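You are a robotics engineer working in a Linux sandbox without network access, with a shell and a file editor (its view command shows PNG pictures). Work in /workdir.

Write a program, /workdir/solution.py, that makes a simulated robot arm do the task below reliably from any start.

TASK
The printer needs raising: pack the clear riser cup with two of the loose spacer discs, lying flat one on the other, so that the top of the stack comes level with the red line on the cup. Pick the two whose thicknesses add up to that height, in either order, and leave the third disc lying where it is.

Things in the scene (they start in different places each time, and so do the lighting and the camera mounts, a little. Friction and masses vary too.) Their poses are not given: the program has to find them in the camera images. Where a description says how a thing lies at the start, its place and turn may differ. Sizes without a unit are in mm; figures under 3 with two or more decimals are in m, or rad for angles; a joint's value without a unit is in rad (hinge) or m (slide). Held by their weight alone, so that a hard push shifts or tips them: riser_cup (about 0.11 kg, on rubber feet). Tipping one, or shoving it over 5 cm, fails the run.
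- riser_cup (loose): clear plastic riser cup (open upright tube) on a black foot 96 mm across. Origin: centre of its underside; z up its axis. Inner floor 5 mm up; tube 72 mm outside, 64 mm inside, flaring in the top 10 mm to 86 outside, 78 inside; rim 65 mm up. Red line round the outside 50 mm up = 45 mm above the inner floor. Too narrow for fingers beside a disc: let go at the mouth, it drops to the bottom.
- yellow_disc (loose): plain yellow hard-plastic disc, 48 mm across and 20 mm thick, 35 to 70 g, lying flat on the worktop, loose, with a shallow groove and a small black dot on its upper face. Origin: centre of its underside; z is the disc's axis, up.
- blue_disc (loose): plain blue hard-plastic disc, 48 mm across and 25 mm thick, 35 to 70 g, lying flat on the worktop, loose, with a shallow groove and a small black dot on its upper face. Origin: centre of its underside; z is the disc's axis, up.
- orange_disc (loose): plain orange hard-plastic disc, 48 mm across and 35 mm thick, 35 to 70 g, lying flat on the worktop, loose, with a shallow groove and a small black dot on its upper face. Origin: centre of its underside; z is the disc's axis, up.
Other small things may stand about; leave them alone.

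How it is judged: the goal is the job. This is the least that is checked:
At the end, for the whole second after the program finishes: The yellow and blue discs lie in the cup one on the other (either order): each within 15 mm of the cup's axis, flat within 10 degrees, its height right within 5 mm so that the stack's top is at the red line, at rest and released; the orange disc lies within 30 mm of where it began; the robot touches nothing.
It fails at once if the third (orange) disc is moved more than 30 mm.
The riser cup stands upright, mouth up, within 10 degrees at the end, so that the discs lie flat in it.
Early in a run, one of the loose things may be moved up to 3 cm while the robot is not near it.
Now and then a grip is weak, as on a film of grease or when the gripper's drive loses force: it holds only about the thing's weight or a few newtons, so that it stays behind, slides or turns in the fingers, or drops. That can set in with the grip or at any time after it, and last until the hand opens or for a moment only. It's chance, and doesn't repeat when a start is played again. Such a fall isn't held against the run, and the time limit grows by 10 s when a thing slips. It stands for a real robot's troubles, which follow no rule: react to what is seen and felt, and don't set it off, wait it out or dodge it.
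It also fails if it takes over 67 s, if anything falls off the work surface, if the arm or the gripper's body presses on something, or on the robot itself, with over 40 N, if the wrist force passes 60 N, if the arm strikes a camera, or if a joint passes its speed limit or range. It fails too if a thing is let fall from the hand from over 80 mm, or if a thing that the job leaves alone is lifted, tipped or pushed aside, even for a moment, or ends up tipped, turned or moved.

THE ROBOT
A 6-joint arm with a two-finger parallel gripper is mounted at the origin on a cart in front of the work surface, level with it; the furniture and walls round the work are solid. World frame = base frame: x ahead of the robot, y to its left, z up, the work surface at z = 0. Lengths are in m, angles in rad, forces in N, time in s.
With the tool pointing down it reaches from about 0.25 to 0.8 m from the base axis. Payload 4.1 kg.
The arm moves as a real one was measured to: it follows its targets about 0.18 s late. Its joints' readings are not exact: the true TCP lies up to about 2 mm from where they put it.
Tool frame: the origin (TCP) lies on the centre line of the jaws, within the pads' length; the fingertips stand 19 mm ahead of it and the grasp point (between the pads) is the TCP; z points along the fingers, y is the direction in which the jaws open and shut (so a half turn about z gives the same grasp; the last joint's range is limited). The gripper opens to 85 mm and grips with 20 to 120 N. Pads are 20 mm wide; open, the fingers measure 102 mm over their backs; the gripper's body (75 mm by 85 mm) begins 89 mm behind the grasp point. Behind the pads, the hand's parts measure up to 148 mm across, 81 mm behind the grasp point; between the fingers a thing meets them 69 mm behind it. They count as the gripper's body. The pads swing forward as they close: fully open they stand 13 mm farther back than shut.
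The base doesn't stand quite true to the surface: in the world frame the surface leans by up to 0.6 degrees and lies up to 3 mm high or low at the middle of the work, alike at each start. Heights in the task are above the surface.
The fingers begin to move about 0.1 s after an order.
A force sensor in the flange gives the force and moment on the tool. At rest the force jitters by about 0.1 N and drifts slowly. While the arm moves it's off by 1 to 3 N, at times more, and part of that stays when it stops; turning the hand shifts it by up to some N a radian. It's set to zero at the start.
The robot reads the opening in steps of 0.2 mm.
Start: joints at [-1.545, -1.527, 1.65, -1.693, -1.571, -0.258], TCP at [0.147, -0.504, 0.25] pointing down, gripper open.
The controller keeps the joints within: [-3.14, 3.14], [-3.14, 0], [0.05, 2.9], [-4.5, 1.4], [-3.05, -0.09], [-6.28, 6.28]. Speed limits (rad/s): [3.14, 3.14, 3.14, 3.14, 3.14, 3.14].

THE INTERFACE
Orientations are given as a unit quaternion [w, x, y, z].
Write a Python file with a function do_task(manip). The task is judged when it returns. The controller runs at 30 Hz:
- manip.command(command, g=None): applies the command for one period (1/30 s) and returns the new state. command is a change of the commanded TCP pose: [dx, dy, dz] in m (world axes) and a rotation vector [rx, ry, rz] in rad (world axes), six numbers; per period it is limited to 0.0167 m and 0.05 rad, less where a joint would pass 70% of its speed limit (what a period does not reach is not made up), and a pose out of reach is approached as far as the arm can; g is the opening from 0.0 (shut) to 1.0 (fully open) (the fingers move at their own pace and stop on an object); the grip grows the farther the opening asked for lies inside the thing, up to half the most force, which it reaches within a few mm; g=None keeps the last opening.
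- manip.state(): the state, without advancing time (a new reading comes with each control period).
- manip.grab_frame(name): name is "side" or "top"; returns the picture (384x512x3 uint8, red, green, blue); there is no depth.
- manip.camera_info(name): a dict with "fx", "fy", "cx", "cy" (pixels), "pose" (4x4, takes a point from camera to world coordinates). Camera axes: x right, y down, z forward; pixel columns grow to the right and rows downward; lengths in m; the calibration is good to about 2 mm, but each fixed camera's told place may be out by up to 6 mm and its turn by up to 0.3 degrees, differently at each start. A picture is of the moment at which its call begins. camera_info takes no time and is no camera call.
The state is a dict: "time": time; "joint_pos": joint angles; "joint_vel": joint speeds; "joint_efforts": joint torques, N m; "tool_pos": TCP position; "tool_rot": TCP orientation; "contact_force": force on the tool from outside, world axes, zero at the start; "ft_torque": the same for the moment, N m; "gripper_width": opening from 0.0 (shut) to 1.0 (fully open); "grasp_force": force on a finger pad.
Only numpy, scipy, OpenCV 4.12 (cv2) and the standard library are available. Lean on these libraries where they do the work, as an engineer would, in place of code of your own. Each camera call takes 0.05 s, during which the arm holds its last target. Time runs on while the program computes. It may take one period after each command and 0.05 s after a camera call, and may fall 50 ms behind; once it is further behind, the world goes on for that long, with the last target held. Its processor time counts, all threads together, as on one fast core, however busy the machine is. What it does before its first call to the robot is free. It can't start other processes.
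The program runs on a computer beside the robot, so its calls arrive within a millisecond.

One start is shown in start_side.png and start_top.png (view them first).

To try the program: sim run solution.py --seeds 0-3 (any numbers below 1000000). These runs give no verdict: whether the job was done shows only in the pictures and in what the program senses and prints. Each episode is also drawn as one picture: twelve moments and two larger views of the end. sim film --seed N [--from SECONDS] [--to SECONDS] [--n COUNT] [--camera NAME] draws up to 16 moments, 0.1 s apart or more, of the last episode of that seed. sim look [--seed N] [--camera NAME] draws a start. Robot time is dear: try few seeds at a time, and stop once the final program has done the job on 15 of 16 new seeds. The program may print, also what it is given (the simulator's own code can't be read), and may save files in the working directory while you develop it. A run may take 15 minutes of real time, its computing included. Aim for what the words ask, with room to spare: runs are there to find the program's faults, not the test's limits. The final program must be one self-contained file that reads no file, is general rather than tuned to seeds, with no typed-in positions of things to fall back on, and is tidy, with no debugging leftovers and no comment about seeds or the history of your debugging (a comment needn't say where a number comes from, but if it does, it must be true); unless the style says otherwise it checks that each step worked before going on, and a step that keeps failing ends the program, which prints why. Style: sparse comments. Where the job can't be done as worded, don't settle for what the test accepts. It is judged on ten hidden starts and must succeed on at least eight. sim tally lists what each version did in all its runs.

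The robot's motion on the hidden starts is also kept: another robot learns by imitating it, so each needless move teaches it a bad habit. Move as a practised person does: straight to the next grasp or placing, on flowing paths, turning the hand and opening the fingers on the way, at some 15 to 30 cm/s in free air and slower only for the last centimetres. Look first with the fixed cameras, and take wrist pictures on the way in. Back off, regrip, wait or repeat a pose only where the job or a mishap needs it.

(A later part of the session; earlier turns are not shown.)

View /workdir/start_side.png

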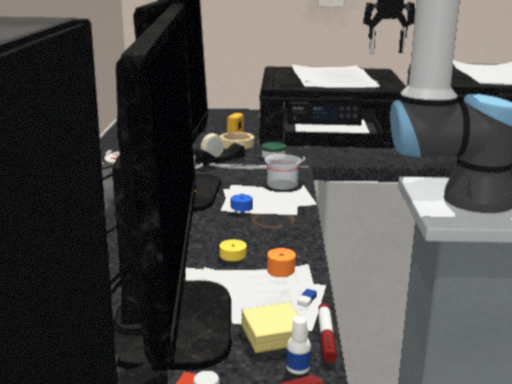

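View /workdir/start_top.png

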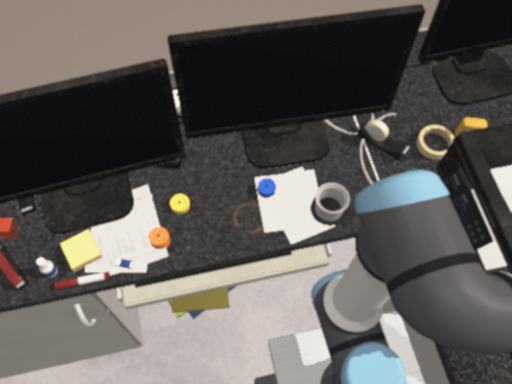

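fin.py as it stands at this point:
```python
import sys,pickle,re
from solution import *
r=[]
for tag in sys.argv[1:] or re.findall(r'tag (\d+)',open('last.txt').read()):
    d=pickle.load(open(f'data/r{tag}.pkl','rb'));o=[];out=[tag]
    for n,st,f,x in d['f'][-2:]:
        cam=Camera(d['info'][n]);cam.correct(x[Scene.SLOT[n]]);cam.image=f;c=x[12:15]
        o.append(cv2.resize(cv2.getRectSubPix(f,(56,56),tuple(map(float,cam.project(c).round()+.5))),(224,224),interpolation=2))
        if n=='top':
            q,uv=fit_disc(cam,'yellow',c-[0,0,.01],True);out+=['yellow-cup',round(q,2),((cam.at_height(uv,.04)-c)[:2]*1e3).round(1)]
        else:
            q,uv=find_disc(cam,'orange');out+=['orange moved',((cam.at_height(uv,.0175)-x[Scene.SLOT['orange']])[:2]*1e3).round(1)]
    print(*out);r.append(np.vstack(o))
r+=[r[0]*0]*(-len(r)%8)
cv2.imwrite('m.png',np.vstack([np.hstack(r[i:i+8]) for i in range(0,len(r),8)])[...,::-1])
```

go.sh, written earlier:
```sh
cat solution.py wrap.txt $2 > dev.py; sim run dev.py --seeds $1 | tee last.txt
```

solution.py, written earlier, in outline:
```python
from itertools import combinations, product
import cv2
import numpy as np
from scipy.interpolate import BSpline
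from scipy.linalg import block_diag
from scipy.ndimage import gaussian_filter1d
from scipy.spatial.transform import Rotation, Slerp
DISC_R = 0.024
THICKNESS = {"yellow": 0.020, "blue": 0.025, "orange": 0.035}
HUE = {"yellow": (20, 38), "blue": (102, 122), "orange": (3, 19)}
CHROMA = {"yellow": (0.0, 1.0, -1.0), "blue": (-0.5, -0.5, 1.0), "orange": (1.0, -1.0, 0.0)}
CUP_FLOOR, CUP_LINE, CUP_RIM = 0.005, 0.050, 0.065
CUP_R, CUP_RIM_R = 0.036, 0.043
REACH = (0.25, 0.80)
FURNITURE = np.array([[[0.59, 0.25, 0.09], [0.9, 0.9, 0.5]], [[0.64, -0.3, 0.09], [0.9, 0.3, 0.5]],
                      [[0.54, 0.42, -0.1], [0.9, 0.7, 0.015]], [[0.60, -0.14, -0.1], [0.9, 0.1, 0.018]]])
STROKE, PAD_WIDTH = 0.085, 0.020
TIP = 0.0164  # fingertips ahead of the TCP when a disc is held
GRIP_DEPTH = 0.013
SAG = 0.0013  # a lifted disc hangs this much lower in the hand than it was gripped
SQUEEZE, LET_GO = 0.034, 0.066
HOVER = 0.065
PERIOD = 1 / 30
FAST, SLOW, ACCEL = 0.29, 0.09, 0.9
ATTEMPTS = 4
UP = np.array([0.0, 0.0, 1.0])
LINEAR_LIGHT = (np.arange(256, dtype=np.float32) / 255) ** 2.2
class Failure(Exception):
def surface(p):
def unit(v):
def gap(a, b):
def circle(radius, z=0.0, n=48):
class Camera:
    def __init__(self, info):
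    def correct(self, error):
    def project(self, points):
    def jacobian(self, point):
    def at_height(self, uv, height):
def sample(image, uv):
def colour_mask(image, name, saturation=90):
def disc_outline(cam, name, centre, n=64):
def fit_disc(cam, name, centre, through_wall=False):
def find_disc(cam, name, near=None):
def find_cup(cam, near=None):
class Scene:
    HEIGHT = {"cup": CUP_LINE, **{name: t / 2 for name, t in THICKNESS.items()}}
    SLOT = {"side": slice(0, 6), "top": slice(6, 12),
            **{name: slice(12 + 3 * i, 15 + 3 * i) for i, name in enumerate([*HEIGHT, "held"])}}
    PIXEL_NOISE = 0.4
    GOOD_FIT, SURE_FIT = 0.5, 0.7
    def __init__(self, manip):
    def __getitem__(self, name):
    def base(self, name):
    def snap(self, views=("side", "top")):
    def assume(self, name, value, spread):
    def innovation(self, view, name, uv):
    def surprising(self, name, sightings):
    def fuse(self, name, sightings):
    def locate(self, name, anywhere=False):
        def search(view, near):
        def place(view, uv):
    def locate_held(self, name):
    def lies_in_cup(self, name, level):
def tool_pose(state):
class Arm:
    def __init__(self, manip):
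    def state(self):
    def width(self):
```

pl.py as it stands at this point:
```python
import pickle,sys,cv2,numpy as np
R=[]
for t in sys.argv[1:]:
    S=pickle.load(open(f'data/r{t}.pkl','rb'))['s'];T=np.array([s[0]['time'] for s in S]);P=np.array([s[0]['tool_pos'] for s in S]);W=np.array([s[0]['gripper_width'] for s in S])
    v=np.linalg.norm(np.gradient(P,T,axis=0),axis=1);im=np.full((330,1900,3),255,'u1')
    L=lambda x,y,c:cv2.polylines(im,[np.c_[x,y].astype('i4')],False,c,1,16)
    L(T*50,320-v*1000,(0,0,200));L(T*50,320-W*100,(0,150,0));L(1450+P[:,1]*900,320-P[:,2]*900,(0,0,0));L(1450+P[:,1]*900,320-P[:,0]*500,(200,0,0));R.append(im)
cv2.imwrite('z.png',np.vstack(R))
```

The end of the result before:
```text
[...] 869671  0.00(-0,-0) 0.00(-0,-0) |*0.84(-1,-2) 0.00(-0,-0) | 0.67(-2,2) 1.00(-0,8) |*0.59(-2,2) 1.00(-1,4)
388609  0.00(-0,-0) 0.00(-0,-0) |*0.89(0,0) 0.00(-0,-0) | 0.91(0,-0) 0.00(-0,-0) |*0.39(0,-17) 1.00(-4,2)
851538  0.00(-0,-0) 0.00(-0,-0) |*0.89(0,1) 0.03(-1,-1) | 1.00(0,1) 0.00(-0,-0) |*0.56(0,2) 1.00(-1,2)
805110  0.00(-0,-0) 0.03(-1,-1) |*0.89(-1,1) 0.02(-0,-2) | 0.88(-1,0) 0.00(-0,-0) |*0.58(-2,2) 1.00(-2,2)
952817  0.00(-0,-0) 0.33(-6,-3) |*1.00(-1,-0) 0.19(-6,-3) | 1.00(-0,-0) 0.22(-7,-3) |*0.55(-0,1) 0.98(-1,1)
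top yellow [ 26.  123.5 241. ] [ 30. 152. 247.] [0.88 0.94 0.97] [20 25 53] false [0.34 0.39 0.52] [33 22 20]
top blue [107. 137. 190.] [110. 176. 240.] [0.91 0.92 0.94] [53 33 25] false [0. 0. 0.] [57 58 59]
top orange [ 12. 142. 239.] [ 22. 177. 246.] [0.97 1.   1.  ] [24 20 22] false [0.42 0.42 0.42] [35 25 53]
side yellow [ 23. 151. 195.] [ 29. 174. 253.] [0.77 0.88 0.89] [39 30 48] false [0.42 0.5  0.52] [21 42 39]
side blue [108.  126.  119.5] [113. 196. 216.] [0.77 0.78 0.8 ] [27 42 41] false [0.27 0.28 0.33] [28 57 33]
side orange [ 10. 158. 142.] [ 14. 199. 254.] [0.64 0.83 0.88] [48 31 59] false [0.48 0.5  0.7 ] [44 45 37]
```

```bash
cd /workdir; sh go.sh 2000-2015 | grep -E 'seed .*:.*ran|seed [0-9]+:|peaks|IN CUP|slip|Stop|Done|Error|False|fail' | sed 's/(forces.*limit)//'; cp last.txt b2.txt; python3 fin.py
```

View /workdir/m.png

```text
seed 2000: ran (15.75 s, 0.05 s of it while the program computed)
  peaks : {'wrist_N': 15.32, 'joint_speed': 0.26}
    7.87 IN CUP blue True 0.95 [-1.7 -2.7] yaw/lean [ 0. -0.]
    13.18 IN CUP yellow True 1.0 [-0.5  0.7] yaw/lean [-0. -0.]
    Done: the stack is level with the red line.
seed 2001: ran (14.81 s, 0.11 s of it while the program computed)
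  peaks : {'wrist_N': 17.17, 'joint_speed': 0.23}
    7.46 IN CUP blue True 1.0 [ 1.  -0.9] yaw/lean [-0.  0.]
    12.24 IN CUP yellow True 1.0 [-1.5  0.1] yaw/lean [-0.  0.]
    Done: the stack is level with the red line.
seed 2002: ran (15.07 s, 0.1 s of it while the program computed)
  peaks : {'wrist_N': 17.76, 'joint_speed': 0.21}
    7.52 IN CUP blue True 0.92 [ 0.3 -1. ] yaw/lean [-0. -5.]
    12.50 IN CUP yellow True 1.0 [-2.   0.3] yaw/lean [-0.  0.]
    Done: the stack is level with the red line.
seed 2003: ran (15.58 s, 0.05 s of it while the program computed)
  peaks : {'wrist_N': 18.0, 'joint_speed': 0.24}
    7.87 IN CUP blue True 1.0 [-0.7 -1.1] yaw/lean [ 0. -0.]
    13.02 IN CUP yellow True 1.0 [-0.9 -1.9] yaw/lean [-0. -0.]
    Done: the stack is level with the red line.
seed 2004: ran (14.69 s, 0.12 s of it while the program computed)
  peaks : {'wrist_N': 17.8, 'joint_speed': 0.25}
    7.67 IN CUP blue True 1.0 [ 0.3 -1.2] yaw/lean [-0. -0.]
    12.12 IN CUP yellow True 1.0 [-0.3  0.7] yaw/lean [ 0. -0.]
    Done: the stack is level with the red line.
seed 2005: ran (16.75 s, 0.12 s of it while the program computed)
  peaks : {'wrist_N': 17.92, 'joint_speed': 0.33}
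    8.77 IN CUP blue True 1.0 [ 0.1 -0.6] yaw/lean [20.  0.]
    14.18 IN CUP yellow True 1.0 [-2.8  0.4] yaw/lean [0. 0.]
    Done: the stack is level with the red line.
seed 2006: ran (18.73 s, 0.1 s of it while the program computed)
  peaks : {'wrist_N': 12.3, 'joint_speed': 0.24}
    The blue disc slipped from the hand.
    11.12 IN CUP blue True 1.0 [-2.7 -2.8] yaw/lean [-0. -0.]
    16.17 IN CUP yellow True 1.0 [0.  1.7] yaw/lean [-10.  -0.]
    Done: the stack is level with the red line.
seed 2007: ran (16.97 s, 0.11 s of it while the program computed)
  peaks : {'wrist_N': 12.21, 'joint_speed': 0.25}
    8.53 IN CUP blue True 1.0 [-2.9 -0.2] yaw/lean [-0. -0.]
    14.41 IN CUP yellow True 1.0 [2.5 1.4] yaw/lean [  0. -20.]
    Done: the stack is level with the red line.
seed 2008: ran (15.57 s, 0.11 s of it while the program computed)
  peaks : {'wrist_N': 23.43, 'joint_speed': 0.24}
    6.42 IN CUP blue True 0.98 [-0.3 -1.2] yaw/lean [-0. -0.]
    13.01 IN CUP yellow True 1.0 [-2.4  1.7] yaw/lean [30. -0.]
    Done: the stack is level with the red line.
seed 2009: ran (16.25 s, 0.12 s of it while the program computed)
  peaks : {'wrist_N': 18.83, 'joint_speed': 0.21}
    8.47 IN CUP blue True 1.0 [ 0.2 -0.6] yaw/lean [0. 0.]
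    13.68 IN CUP yellow True 1.0 [-2.6  0.9] yaw/lean [0. 0.]
    Done: the stack is level with the red line.
seed 2010: ran (16.74 s, 0.11 s of it while the program computed)
  peaks : {'wrist_N': 14.41, 'joint_speed': 0.24}
    8.69 IN CUP blue True 1.0 [-0.3 -0.9] yaw/lean [0. 0.]
    14.18 IN CUP yellow True 1.0 [-1.7  0.1] yaw/lean [-0.  0.]
    Done: the stack is level with the red line.
seed 2011: ran (15.4 s, 0.1 s of it while the program computed)
  peaks : {'wrist_N': 16.12, 'joint_speed': 0.2}
    7.32 IN CUP blue True 1.0 [-0.8 -0.2] yaw/lean [ 0. -0.]
    12.83 IN CUP yellow True 1.0 [-0.4 -0.4] yaw/lean [-0. -0.]
    Done: the stack is level with the red line.
seed 2012: ran (14.88 s, 0.12 s of it while the program computed)
  peaks : {'wrist_N': 14.72, 'joint_speed': 0.19}
    6.80 IN CUP blue True 0.91 [ 0.1 -0.5] yaw/lean [0. 0.]
    12.32 IN CUP yellow True 1.0 [-2.9  0.8] yaw/lean [0. 0.]
    Done: the stack is level with the red line.
seed 2013: ran (16.64 s, 0.11 s of it while the program computed)
  peaks : {'wrist_N': 16.96, 'joint_speed': 0.35}
    7.92 IN CUP blue True 1.0 [0.  0.5] yaw/lean [ 20. -15.]
    14.07 IN CUP yellow True 1.0 [-4.2  2.1] yaw/lean [-0. -0.]
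    Done: the stack is level with the red line.
seed 2014: ran (16.28 s, 0.12 s of it while the program computed)
  peaks : {'wrist_N': 18.88, 'joint_speed': 0.22}
    7.27 IN CUP blue True 1.0 [ 0.6 -0.2] yaw/lean [ 0. -0.]
    13.72 IN CUP yellow True 1.0 [-1.8  0.3] yaw/lean [ 0. -0.]
    Done: the stack is level with the red line.
seed 2015: ran (15.97 s, 0.1 s of it while the program computed)
  peaks : {'wrist_N': 19.53, 'joint_speed': 0.21}
    8.62 IN CUP blue True 1.0 [-1.3 -1. ] yaw/lean [-0. -0.]
    13.40 IN CUP yellow True 1.0 [-1.7 -0.2] yaw/lean [0. 0.]
    Done: the stack is level with the red line.
758689 orange moved [ 0.1 -1.1] yellow-cup 1.0 [-1.1 -0.7]
271432 orange moved [ 0.5 -0.9] yellow-cup 1.0 [ 1.5 -0.1]
800578 orange moved [ 0.1 -0.8] yellow-cup 0.92 [-0.6  1.1]
009306 orange moved [ 0.3 -1. ] yellow-cup 1.0 [2.1 5.4]
929759 orange moved [ 0.2 -1.2] yellow-cup 0.95 [-0.3 -0.6]
140756 orange moved [ 0.4 -0.3] yellow-cup 1.0 [ 1.2 -1.8]
024407 orange moved [0.1 1. ] yellow-cup 1.0 [ 2.1 -3.3]
949800 orange moved [0.1 0.1] yellow-cup 0.94 [9.9 0.6]
655890 orange moved [ 0.1 -0.2] yellow-cup 0.92 [-2.4 -3.5]
831455 orange moved [ 0.3 -2.1] yellow-cup 1.0 [-1.5 -1. ]
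482707 orange moved [0.4 1.1] yellow-cup 1.0 [0.3 0.4]
917201 orange moved [ 0.1 -0.6] yellow-cup 1.0 [3.1 4. ]
897041 orange moved [ 0.1 -1.1] yellow-cup 1.0 [ 0.  -1.9]
076692 orange moved [0.3 0.2] yellow-cup 1.0 [-3.1 -3.5]
574191 orange moved [ 0.3 -0.1] yellow-cup 1.0 [-0.1  2. ]
291402 orange moved [ 0.2 -0.1] yellow-cup 1.0 [1.6 1.1]
```

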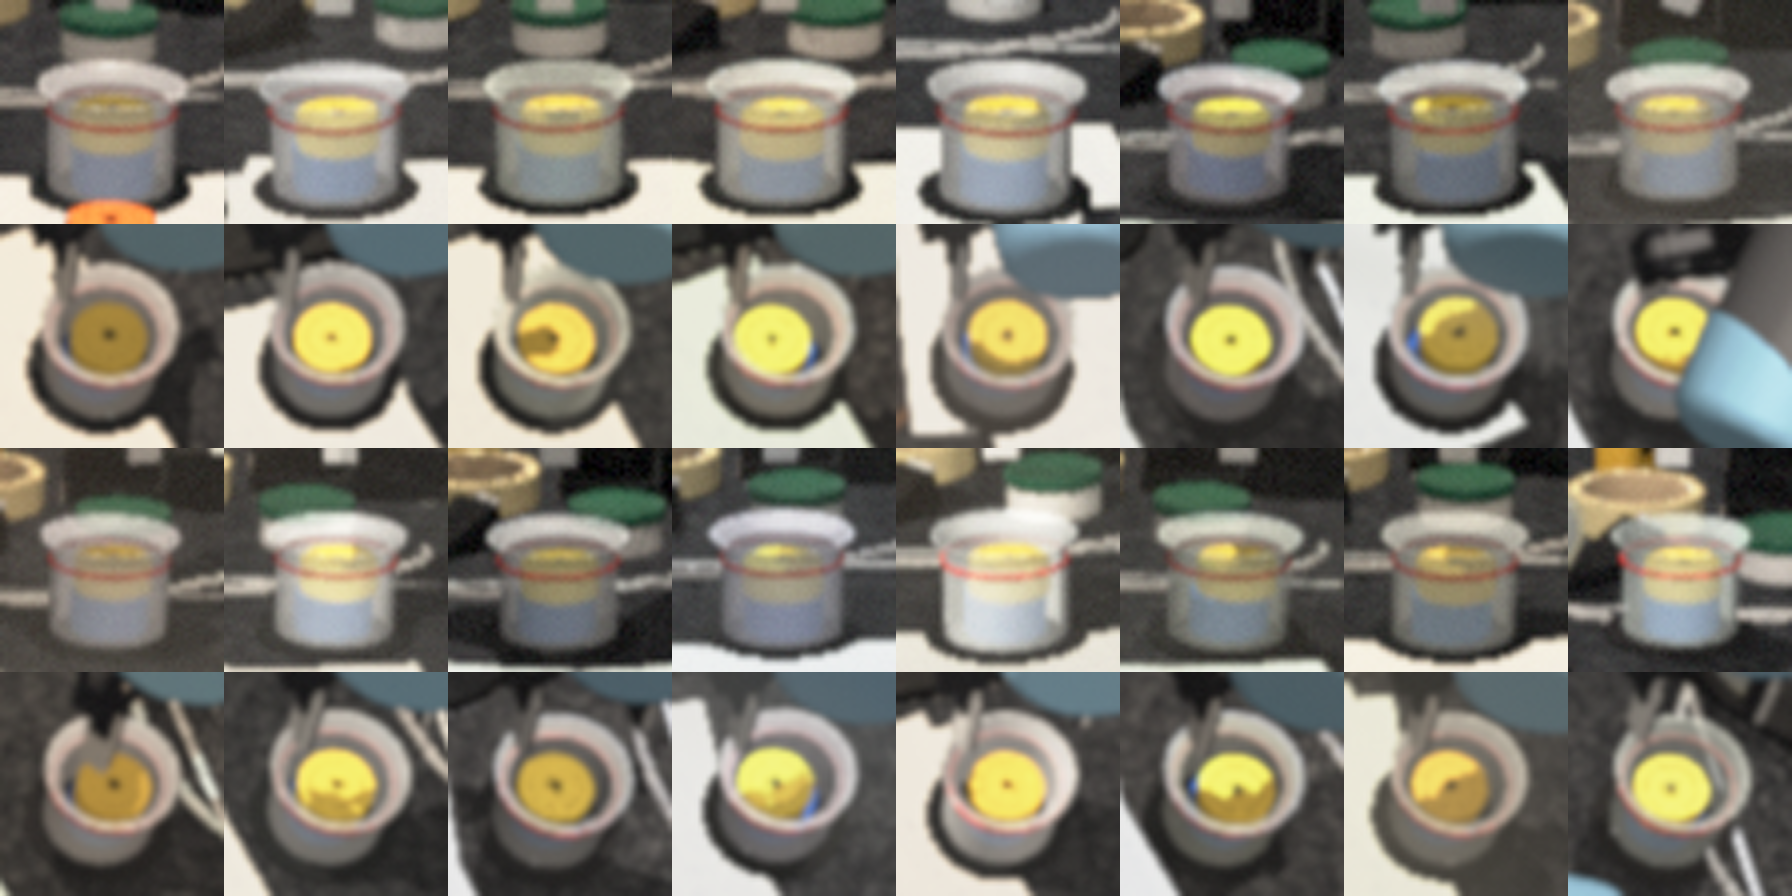

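```bash
cd /workdir; python3 - <<'E'
import pickle,re
from solution import *
for i,t in enumerate(re.findall(r'tag (\d+)',open('b2.txt').read())):
    d=pickle.load(open(f'data/r{t}.pkl','rb'));g=None;weak=0;closes=0;zs=[]
    for s,c,k in d['s']:
        if k is not None:
            closes+= k<.41 and (g is None or g>.41); g=k
        if g and g<.41 and .5<s['grasp_force']<8: weak+=1;zs.append(round(s['tool_pos'][2]*1e3))
    F=[f for f in d['f'] if f[0]=='side'];x=F[-1][3];cam=Camera(d['info']['side']);cam.correct(x[:6]);P=[]
    for n,st,f,_ in F:
        if gap(st['tool_pos'],x[12:15])<.03: cam.image=f;P.append(cam.at_height(find_cup(cam,x[12:15])[1],.05))
    print(2000+i,'t %.1f'%d['s'][-1][0]['time'],'closes',closes,'weak periods',weak,zs[-1:],'cup shift %.1f'%(gap(P[0],P[-1])*1e3))
E
head -c $(stat -c%s solution.py) dev.py | cmp - solution.py && echo same; python3 -m pyflakes solution.py; grep -n '#' solution.py; sed -n '/the job/,$p' solution.py; sim tally | tail -20
```

```text
2000 t 13.8 closes 2 weak periods 0 [] cup shift 2.5
2001 t 12.9 closes 2 weak periods 0 [] cup shift 0.8
2002 t 13.2 closes 2 weak periods 1 [26] cup shift 1.0
2003 t 13.7 closes 2 weak periods 0 [] cup shift 1.3
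2004 t 12.8 closes 2 weak periods 0 [] cup shift 0.7
2005 t 14.8 closes 2 weak periods 0 [] cup shift 2.4
2006 t 16.8 closes 3 weak periods 2 [44] cup shift 2.8
2007 t 15.1 closes 2 weak periods 1 [30] cup shift 0.9
2008 t 13.7 closes 2 weak periods 0 [] cup shift 0.8
2009 t 14.3 closes 2 weak periods 0 [] cup shift 1.8
2010 t 14.8 closes 2 weak periods 1 [30] cup shift 2.2
2011 t 13.5 closes 2 weak periods 0 [] cup shift 0.6
2012 t 13.0 closes 2 weak periods 0 [] cup shift 0.8
2013 t 14.7 closes 2 weak periods 0 [] cup shift 1.8
2014 t 14.4 closes 2 weak periods 2 [95] cup shift 0.9
2015 t 14.1 closes 2 weak periods 0 [] cup shift 1.6
same
21:# Keep-out boxes (low corner, high corner) round the fixed monitors: two screens, two feet.
26:TIP = 0.0164  # fingertips ahead of the TCP when a disc is held
28:SAG = 0.0013  # a lifted disc hangs this much lower in the hand than it was gripped
61:# ---------------------------------------------------------------- pictures
95:    hsv[image[..., 0] >= 235, 0] -= 4  # clipped red makes orange look yellow
113:    model = np.c_[normals, np.ones(len(normals))]  # shift, and the blur's swelling of the outline
120:        # Capped, so that the bright top face does not outshine the edge of a shaded flank.
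238:            # From above, other rings pass for the cup's line, so its search starts from the side.
279:# ---------------------------------------------------------------- motion
412:# ---------------------------------------------------------------- the job
492:            # Easing off lets the flexed fingers relax without flicking the disc.
# ---------------------------------------------------------------- the job

def route(start, goal):
    """Points for a curve that rises clear of the cup, swings round the base and comes down on goal."""
    cruise = surface(goal) + CUP_RIM + TIP + 0.045
    points = []
    if gap(start, goal) > 0.03:
        if start[2] < cruise - 0.005:
            points.append(above(start, cruise))
        elif gap(start, goal) > 0.3:
            radius = min(gap(start, 0), gap(goal, 0), goal[0] + 0.03)
            points.append(np.r_[radius * unit((2 * start + goal)[:2]), start[2]])
        points.append(above(goal, cruise))
    return points + [goal]


def grip(arm):
    """Close on the disc, once more if the grip comes out weak; True if it is held firmly."""
    def firm():
        return arm.state["grasp_force"] > 15

    if not arm.wait(0.7, lambda: firm() or arm.empty(), opening=SQUEEZE):
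        arm.wait(0.6, lambda: arm.width > LET_GO - 0.002, opening=LET_GO)
        arm.wait(0.6, lambda: firm() or arm.empty(), opening=SQUEEZE)
    return firm() and not arm.empty() and arm.width < 2 * DISC_R + 0.003


def pick(arm, scene, name):
    """Grip the disc where it lies; False if that did not work."""
    tcp, rot, opening = plan_grasp(scene, name)
    hover = above(tcp, tcp[2] + HOVER)
    arm.move(route(arm.target, hover), rot, end_speed=SLOW, opening=opening)

    before = {thing: scene[thing] for thing in sorted(scene.known)}
    scene.snap()
    seen = {thing: scene.locate(thing) for thing in before}
    if not seen[name] and scene.locate(name, anywhere=True):
        return False
    if max(gap(scene[thing], was) for thing, was in before.items()) > 0.005:
        tcp, rot, opening = plan_grasp(scene, name)
    else:
        tcp = tcp + (scene[name] - before[name]) * [1, 1, 0]
    back = above(tcp, tcp[2] + HOVER) - tcp
    if gap(tcp + back, hover) > 0.008 or (rot * arm.rot.inv()).magnitude() > 0.05:
        arm.move([tcp + 0.95 * back, tcp + 0.8 * back], rot, end_speed=SLOW, opening=opening)

    if not (arm.lower([tcp + 0.6 * back, tcp + 0.3 * back, tcp], FAST / 2, opening) and grip(arm)):
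        return False
    origin, axes = tool_pose(arm.state)
    centre = scene.base(name) + (THICKNESS[name] / 2 - SAG) * UP
    scene.assume("held", axes.T @ (centre - origin) * [1, 0, 1], (0.004, 0.0007, 0.001))
    scene.known.discard(name)
    return True


def place(arm, scene, name):
    """Carry the disc to the cup's mouth and let go; False if it was lost on the way."""
    def over_cup(underside):
        centre = scene.base("cup") + (underside + THICKNESS[name] / 2) * UP
        return centre - arm.rot.apply(scene["held"])

    high, hover = over_cup(CUP_RIM + 0.025), over_cup(CUP_RIM + 0.014)
    lift = [above(arm.target, high[2])]
    if min(gap(scene[thing], scene[name]) for thing in scene.known) < 0.11:
        lift.insert(0, arm.target + 0.01 * UP)
    if not arm.move([*lift, high, hover], abort=arm.empty):
        return False

    axes = arm.rot.as_matrix()
    lowest_corner = PAD_WIDTH / 2 * abs(axes[2, 0]) - TIP * axes[2, 2]
    for _ in range(ATTEMPTS):
        arm.arrive(0.006)
        scene.snap()
        scene.locate("cup")
        if arm.empty():
            return False
        scene.locate_held(name)
        xy = over_cup(CUP_RIM)[:2]
        heights = hover[2] - 0.003, hover[2] - 0.012, surface(xy) + CUP_RIM + 0.002 + lowest_corner
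        if arm.lower([np.r_[xy, z] for z in heights]):
            # Easing off lets the flexed fingers relax without flicking the disc.
            for opening in 2 * DISC_R + np.linspace(-0.004, 0.002, 6):
                arm.step(opening=opening)
            arm.wait(1.0, lambda: arm.width > LET_GO - 0.002, opening=LET_GO)
            return True
        arm.move([hover])
    raise Failure(f"the {name} disc keeps catching on the cup's rim")


def landed(arm, scene, name, level):
    """Whether the disc has come to lie in the cup, allowing it a moment to settle."""
    for _ in range(3):
        scene.snap(["side"])
        if scene.lies_in_cup(name, level):
            return True
        arm.wait(0.1)
    return False


def find(arm, scene, name):
    """Find a thing anywhere on the worktop, taking the arm out of the cameras' way if need be."""
    if scene.locate(name, anywhere=True):
        return
    if "cup" in scene.known and arm.target[2] < 0.2:
        aside = scene.base("cup") + [-0.04, -0.1, 0.22]
        arm.move([above(arm.target, aside[2]), aside], opening=STROKE)
    arm.wait(0.3)
    scene.snap()
    if not scene.locate(name, anywhere=True):
        raise Failure("the cup is not to be seen" if name == "cup" else
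                      f"the {name} disc is not to be seen lying flat within reach")


def pack(arm, scene, name, level):
    for _ in range(ATTEMPTS):
        if pick(arm, scene, name):
            if not place(arm, scene, name):
                print(f"The {name} disc slipped from the hand.")
                arm.wait(0.3, opening=STROKE)
            if gap(arm.target, scene["cup"]) < 0.1 and landed(arm, scene, name, level):
                return
        rise = surface(arm.target) + CUP_RIM + TIP + 0.015 - arm.target[2]
        if rise > 0.01:
            arm.wait(0.6, lambda: arm.width > LET_GO - 0.002, opening=max(LET_GO, arm.width))
            arm.move([arm.target + rise * UP])
        scene.snap()
        scene.locate("cup")
        find(arm, scene, name)
        if gap(scene[name], scene["cup"]) < CUP_R + DISC_R - 0.005:
            raise Failure(f"the {name} disc is lodged askew in the cup, out of the fingers' reach")
    raise Failure(f"the {name} disc is not in the cup after {ATTEMPTS} tries")


def choose_discs():
    """The pair that fills the cup to the line; the thicker first, as it hangs lower for the long drop."""
    depth = CUP_LINE - CUP_FLOOR
    pair = min(combinations(THICKNESS, 2), key=lambda p: abs(sum(map(THICKNESS.get, p)) - depth))
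    return sorted(pair, key=THICKNESS.get, reverse=True)


def do_task(manip):
    arm, scene = Arm(manip), Scene(manip)
    try:
        scene.snap()
        for name in (*THICKNESS, "cup"):
            find(arm, scene, name)
        level = CUP_FLOOR
        for name in choose_discs():
            pack(arm, scene, name, level)
            level += THICKNESS[name]
        arm.move([arm.target + 0.05 * UP])
        arm.arrive(0.003)
        print("Done: the stack is level with the red line.")
    except Failure as reason:
        print(f"Stopped: {reason}.")
version 1, probe.py: 4 runs, on seeds 0-3; peak wrist force 0 N, highest fall 0 mm, largest shift of a thing to be left alone 0 mm
version 2, touch.py: 1 runs, on seeds 0; peak wrist force 16 N, highest fall 0 mm, largest shift of a thing to be left alone 0 mm
version 3, dev.py: 3 runs, on seeds 0-2; peak wrist force 13 N, highest fall 0 mm, largest shift of a thing to be left alone 0 mm
version 4, dev.py: 3 runs, on seeds 0-2; peak wrist force 13 N, highest fall 37 mm, largest shift of a thing to be left alone 0 mm
version 5, dev.py: 3 runs, on seeds 0-2; peak wrist force 15 N, highest fall 34 mm, largest shift of a thing to be left alone 0 mm
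version 6, dev.py: 8 runs, on seeds 21-22,24,26,30,33,42,48; peak wrist force 19 N, highest fall 34 mm, largest shift of a thing to be left alone 0 mm
version 7, dev.py: 4 runs, on seeds 0-1,3,33; peak wrist force 17 N, highest fall 60 mm, largest shift of a thing to be left alone 2 mm
version 8, dev.py: 8 runs, on seeds 1000-1007; peak wrist force 21 N, highest fall 34 mm, largest shift of a thing to be left alone 0 mm
version 9, dev.py: 16 runs, on seeds 2000-2015; peak wrist force 23 N, highest fall 34 mm, largest shift of a thing to be left alone 0 mm
The program as it stands hasn't run.
```

```bash
cd /workdir; sim run solution.py --seeds 3000-3001 | tee l.txt; sim tally | tail -2; python3 -c "
import cv2,re,numpy as np
cv2.imwrite('m.png',np.vstack([cv2.imread(p)[675:] for p in re.findall(r'picture: (\S+)',open('l.txt').read())]))"
```

View /workdir/m.png

```text
seed 3000: ran (15.33 s, 0.07 s of it while the program computed)
  peaks (forces smoothed over 0.04 s; joint_speed as a share of its limit): {'wrist_N': 18.49, 'joint_speed': 0.37}
  printed:
    Done: the stack is level with the red line.
seed 3001: ran (14.3 s, 0.07 s of it while the program computed)
  peaks (forces smoothed over 0.04 s; joint_speed as a share of its limit): {'wrist_N': 19.13, 'joint_speed': 0.24}
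  printed:
    Done: the stack is level with the red line.
seed 3000 drawn, picture: /workdir/pics/film_52_3000.png
seed 3001 drawn, picture: /workdir/pics/film_52_3001.png
2 run
version 9, dev.py: 16 runs, on seeds 2000-2015; peak wrist force 23 N, highest fall 34 mm, largest shift of a thing to be left alone 0 mm
version 10, solution.py as it stands: 2 runs, on seeds 3000-3001; peak wrist force 19 N, highest fall 34 mm, largest shift of a thing to be left alone 0 mm
```

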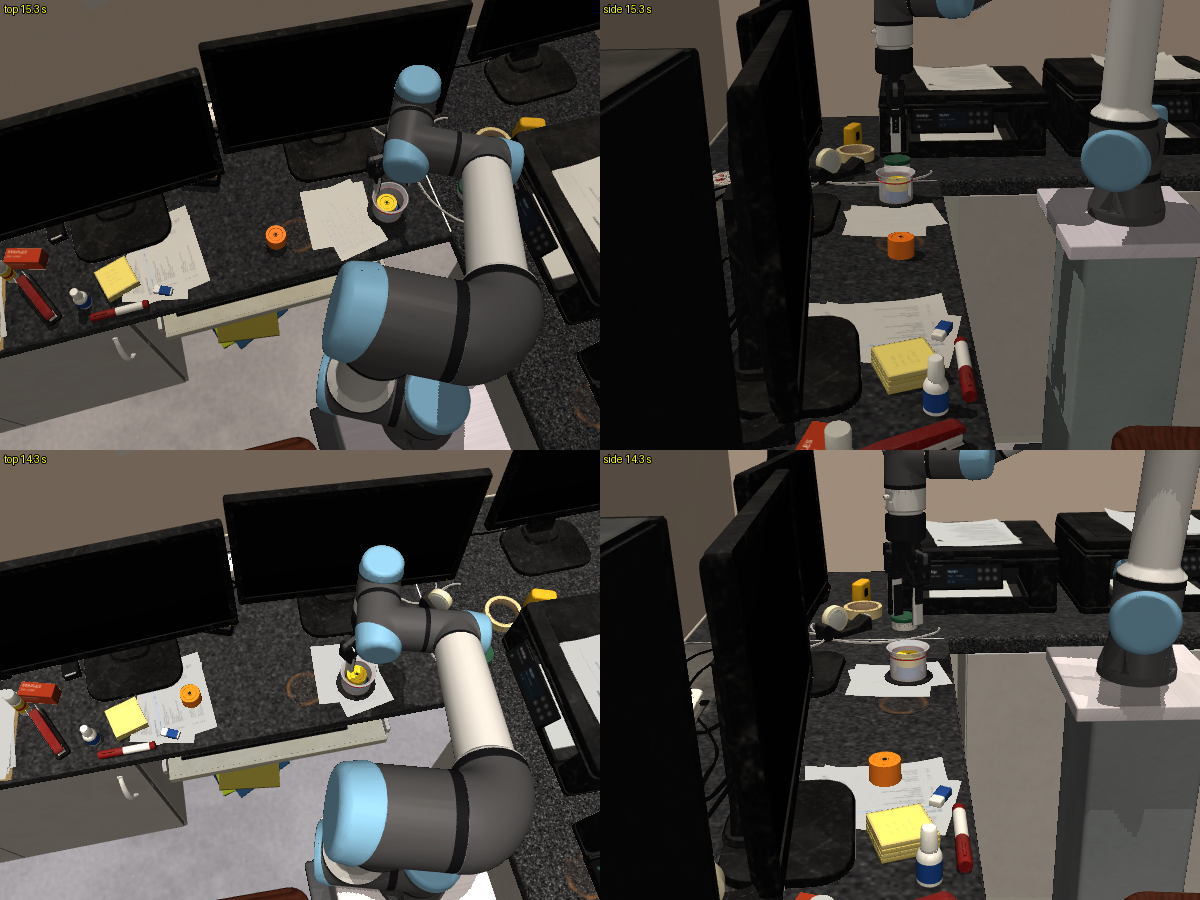

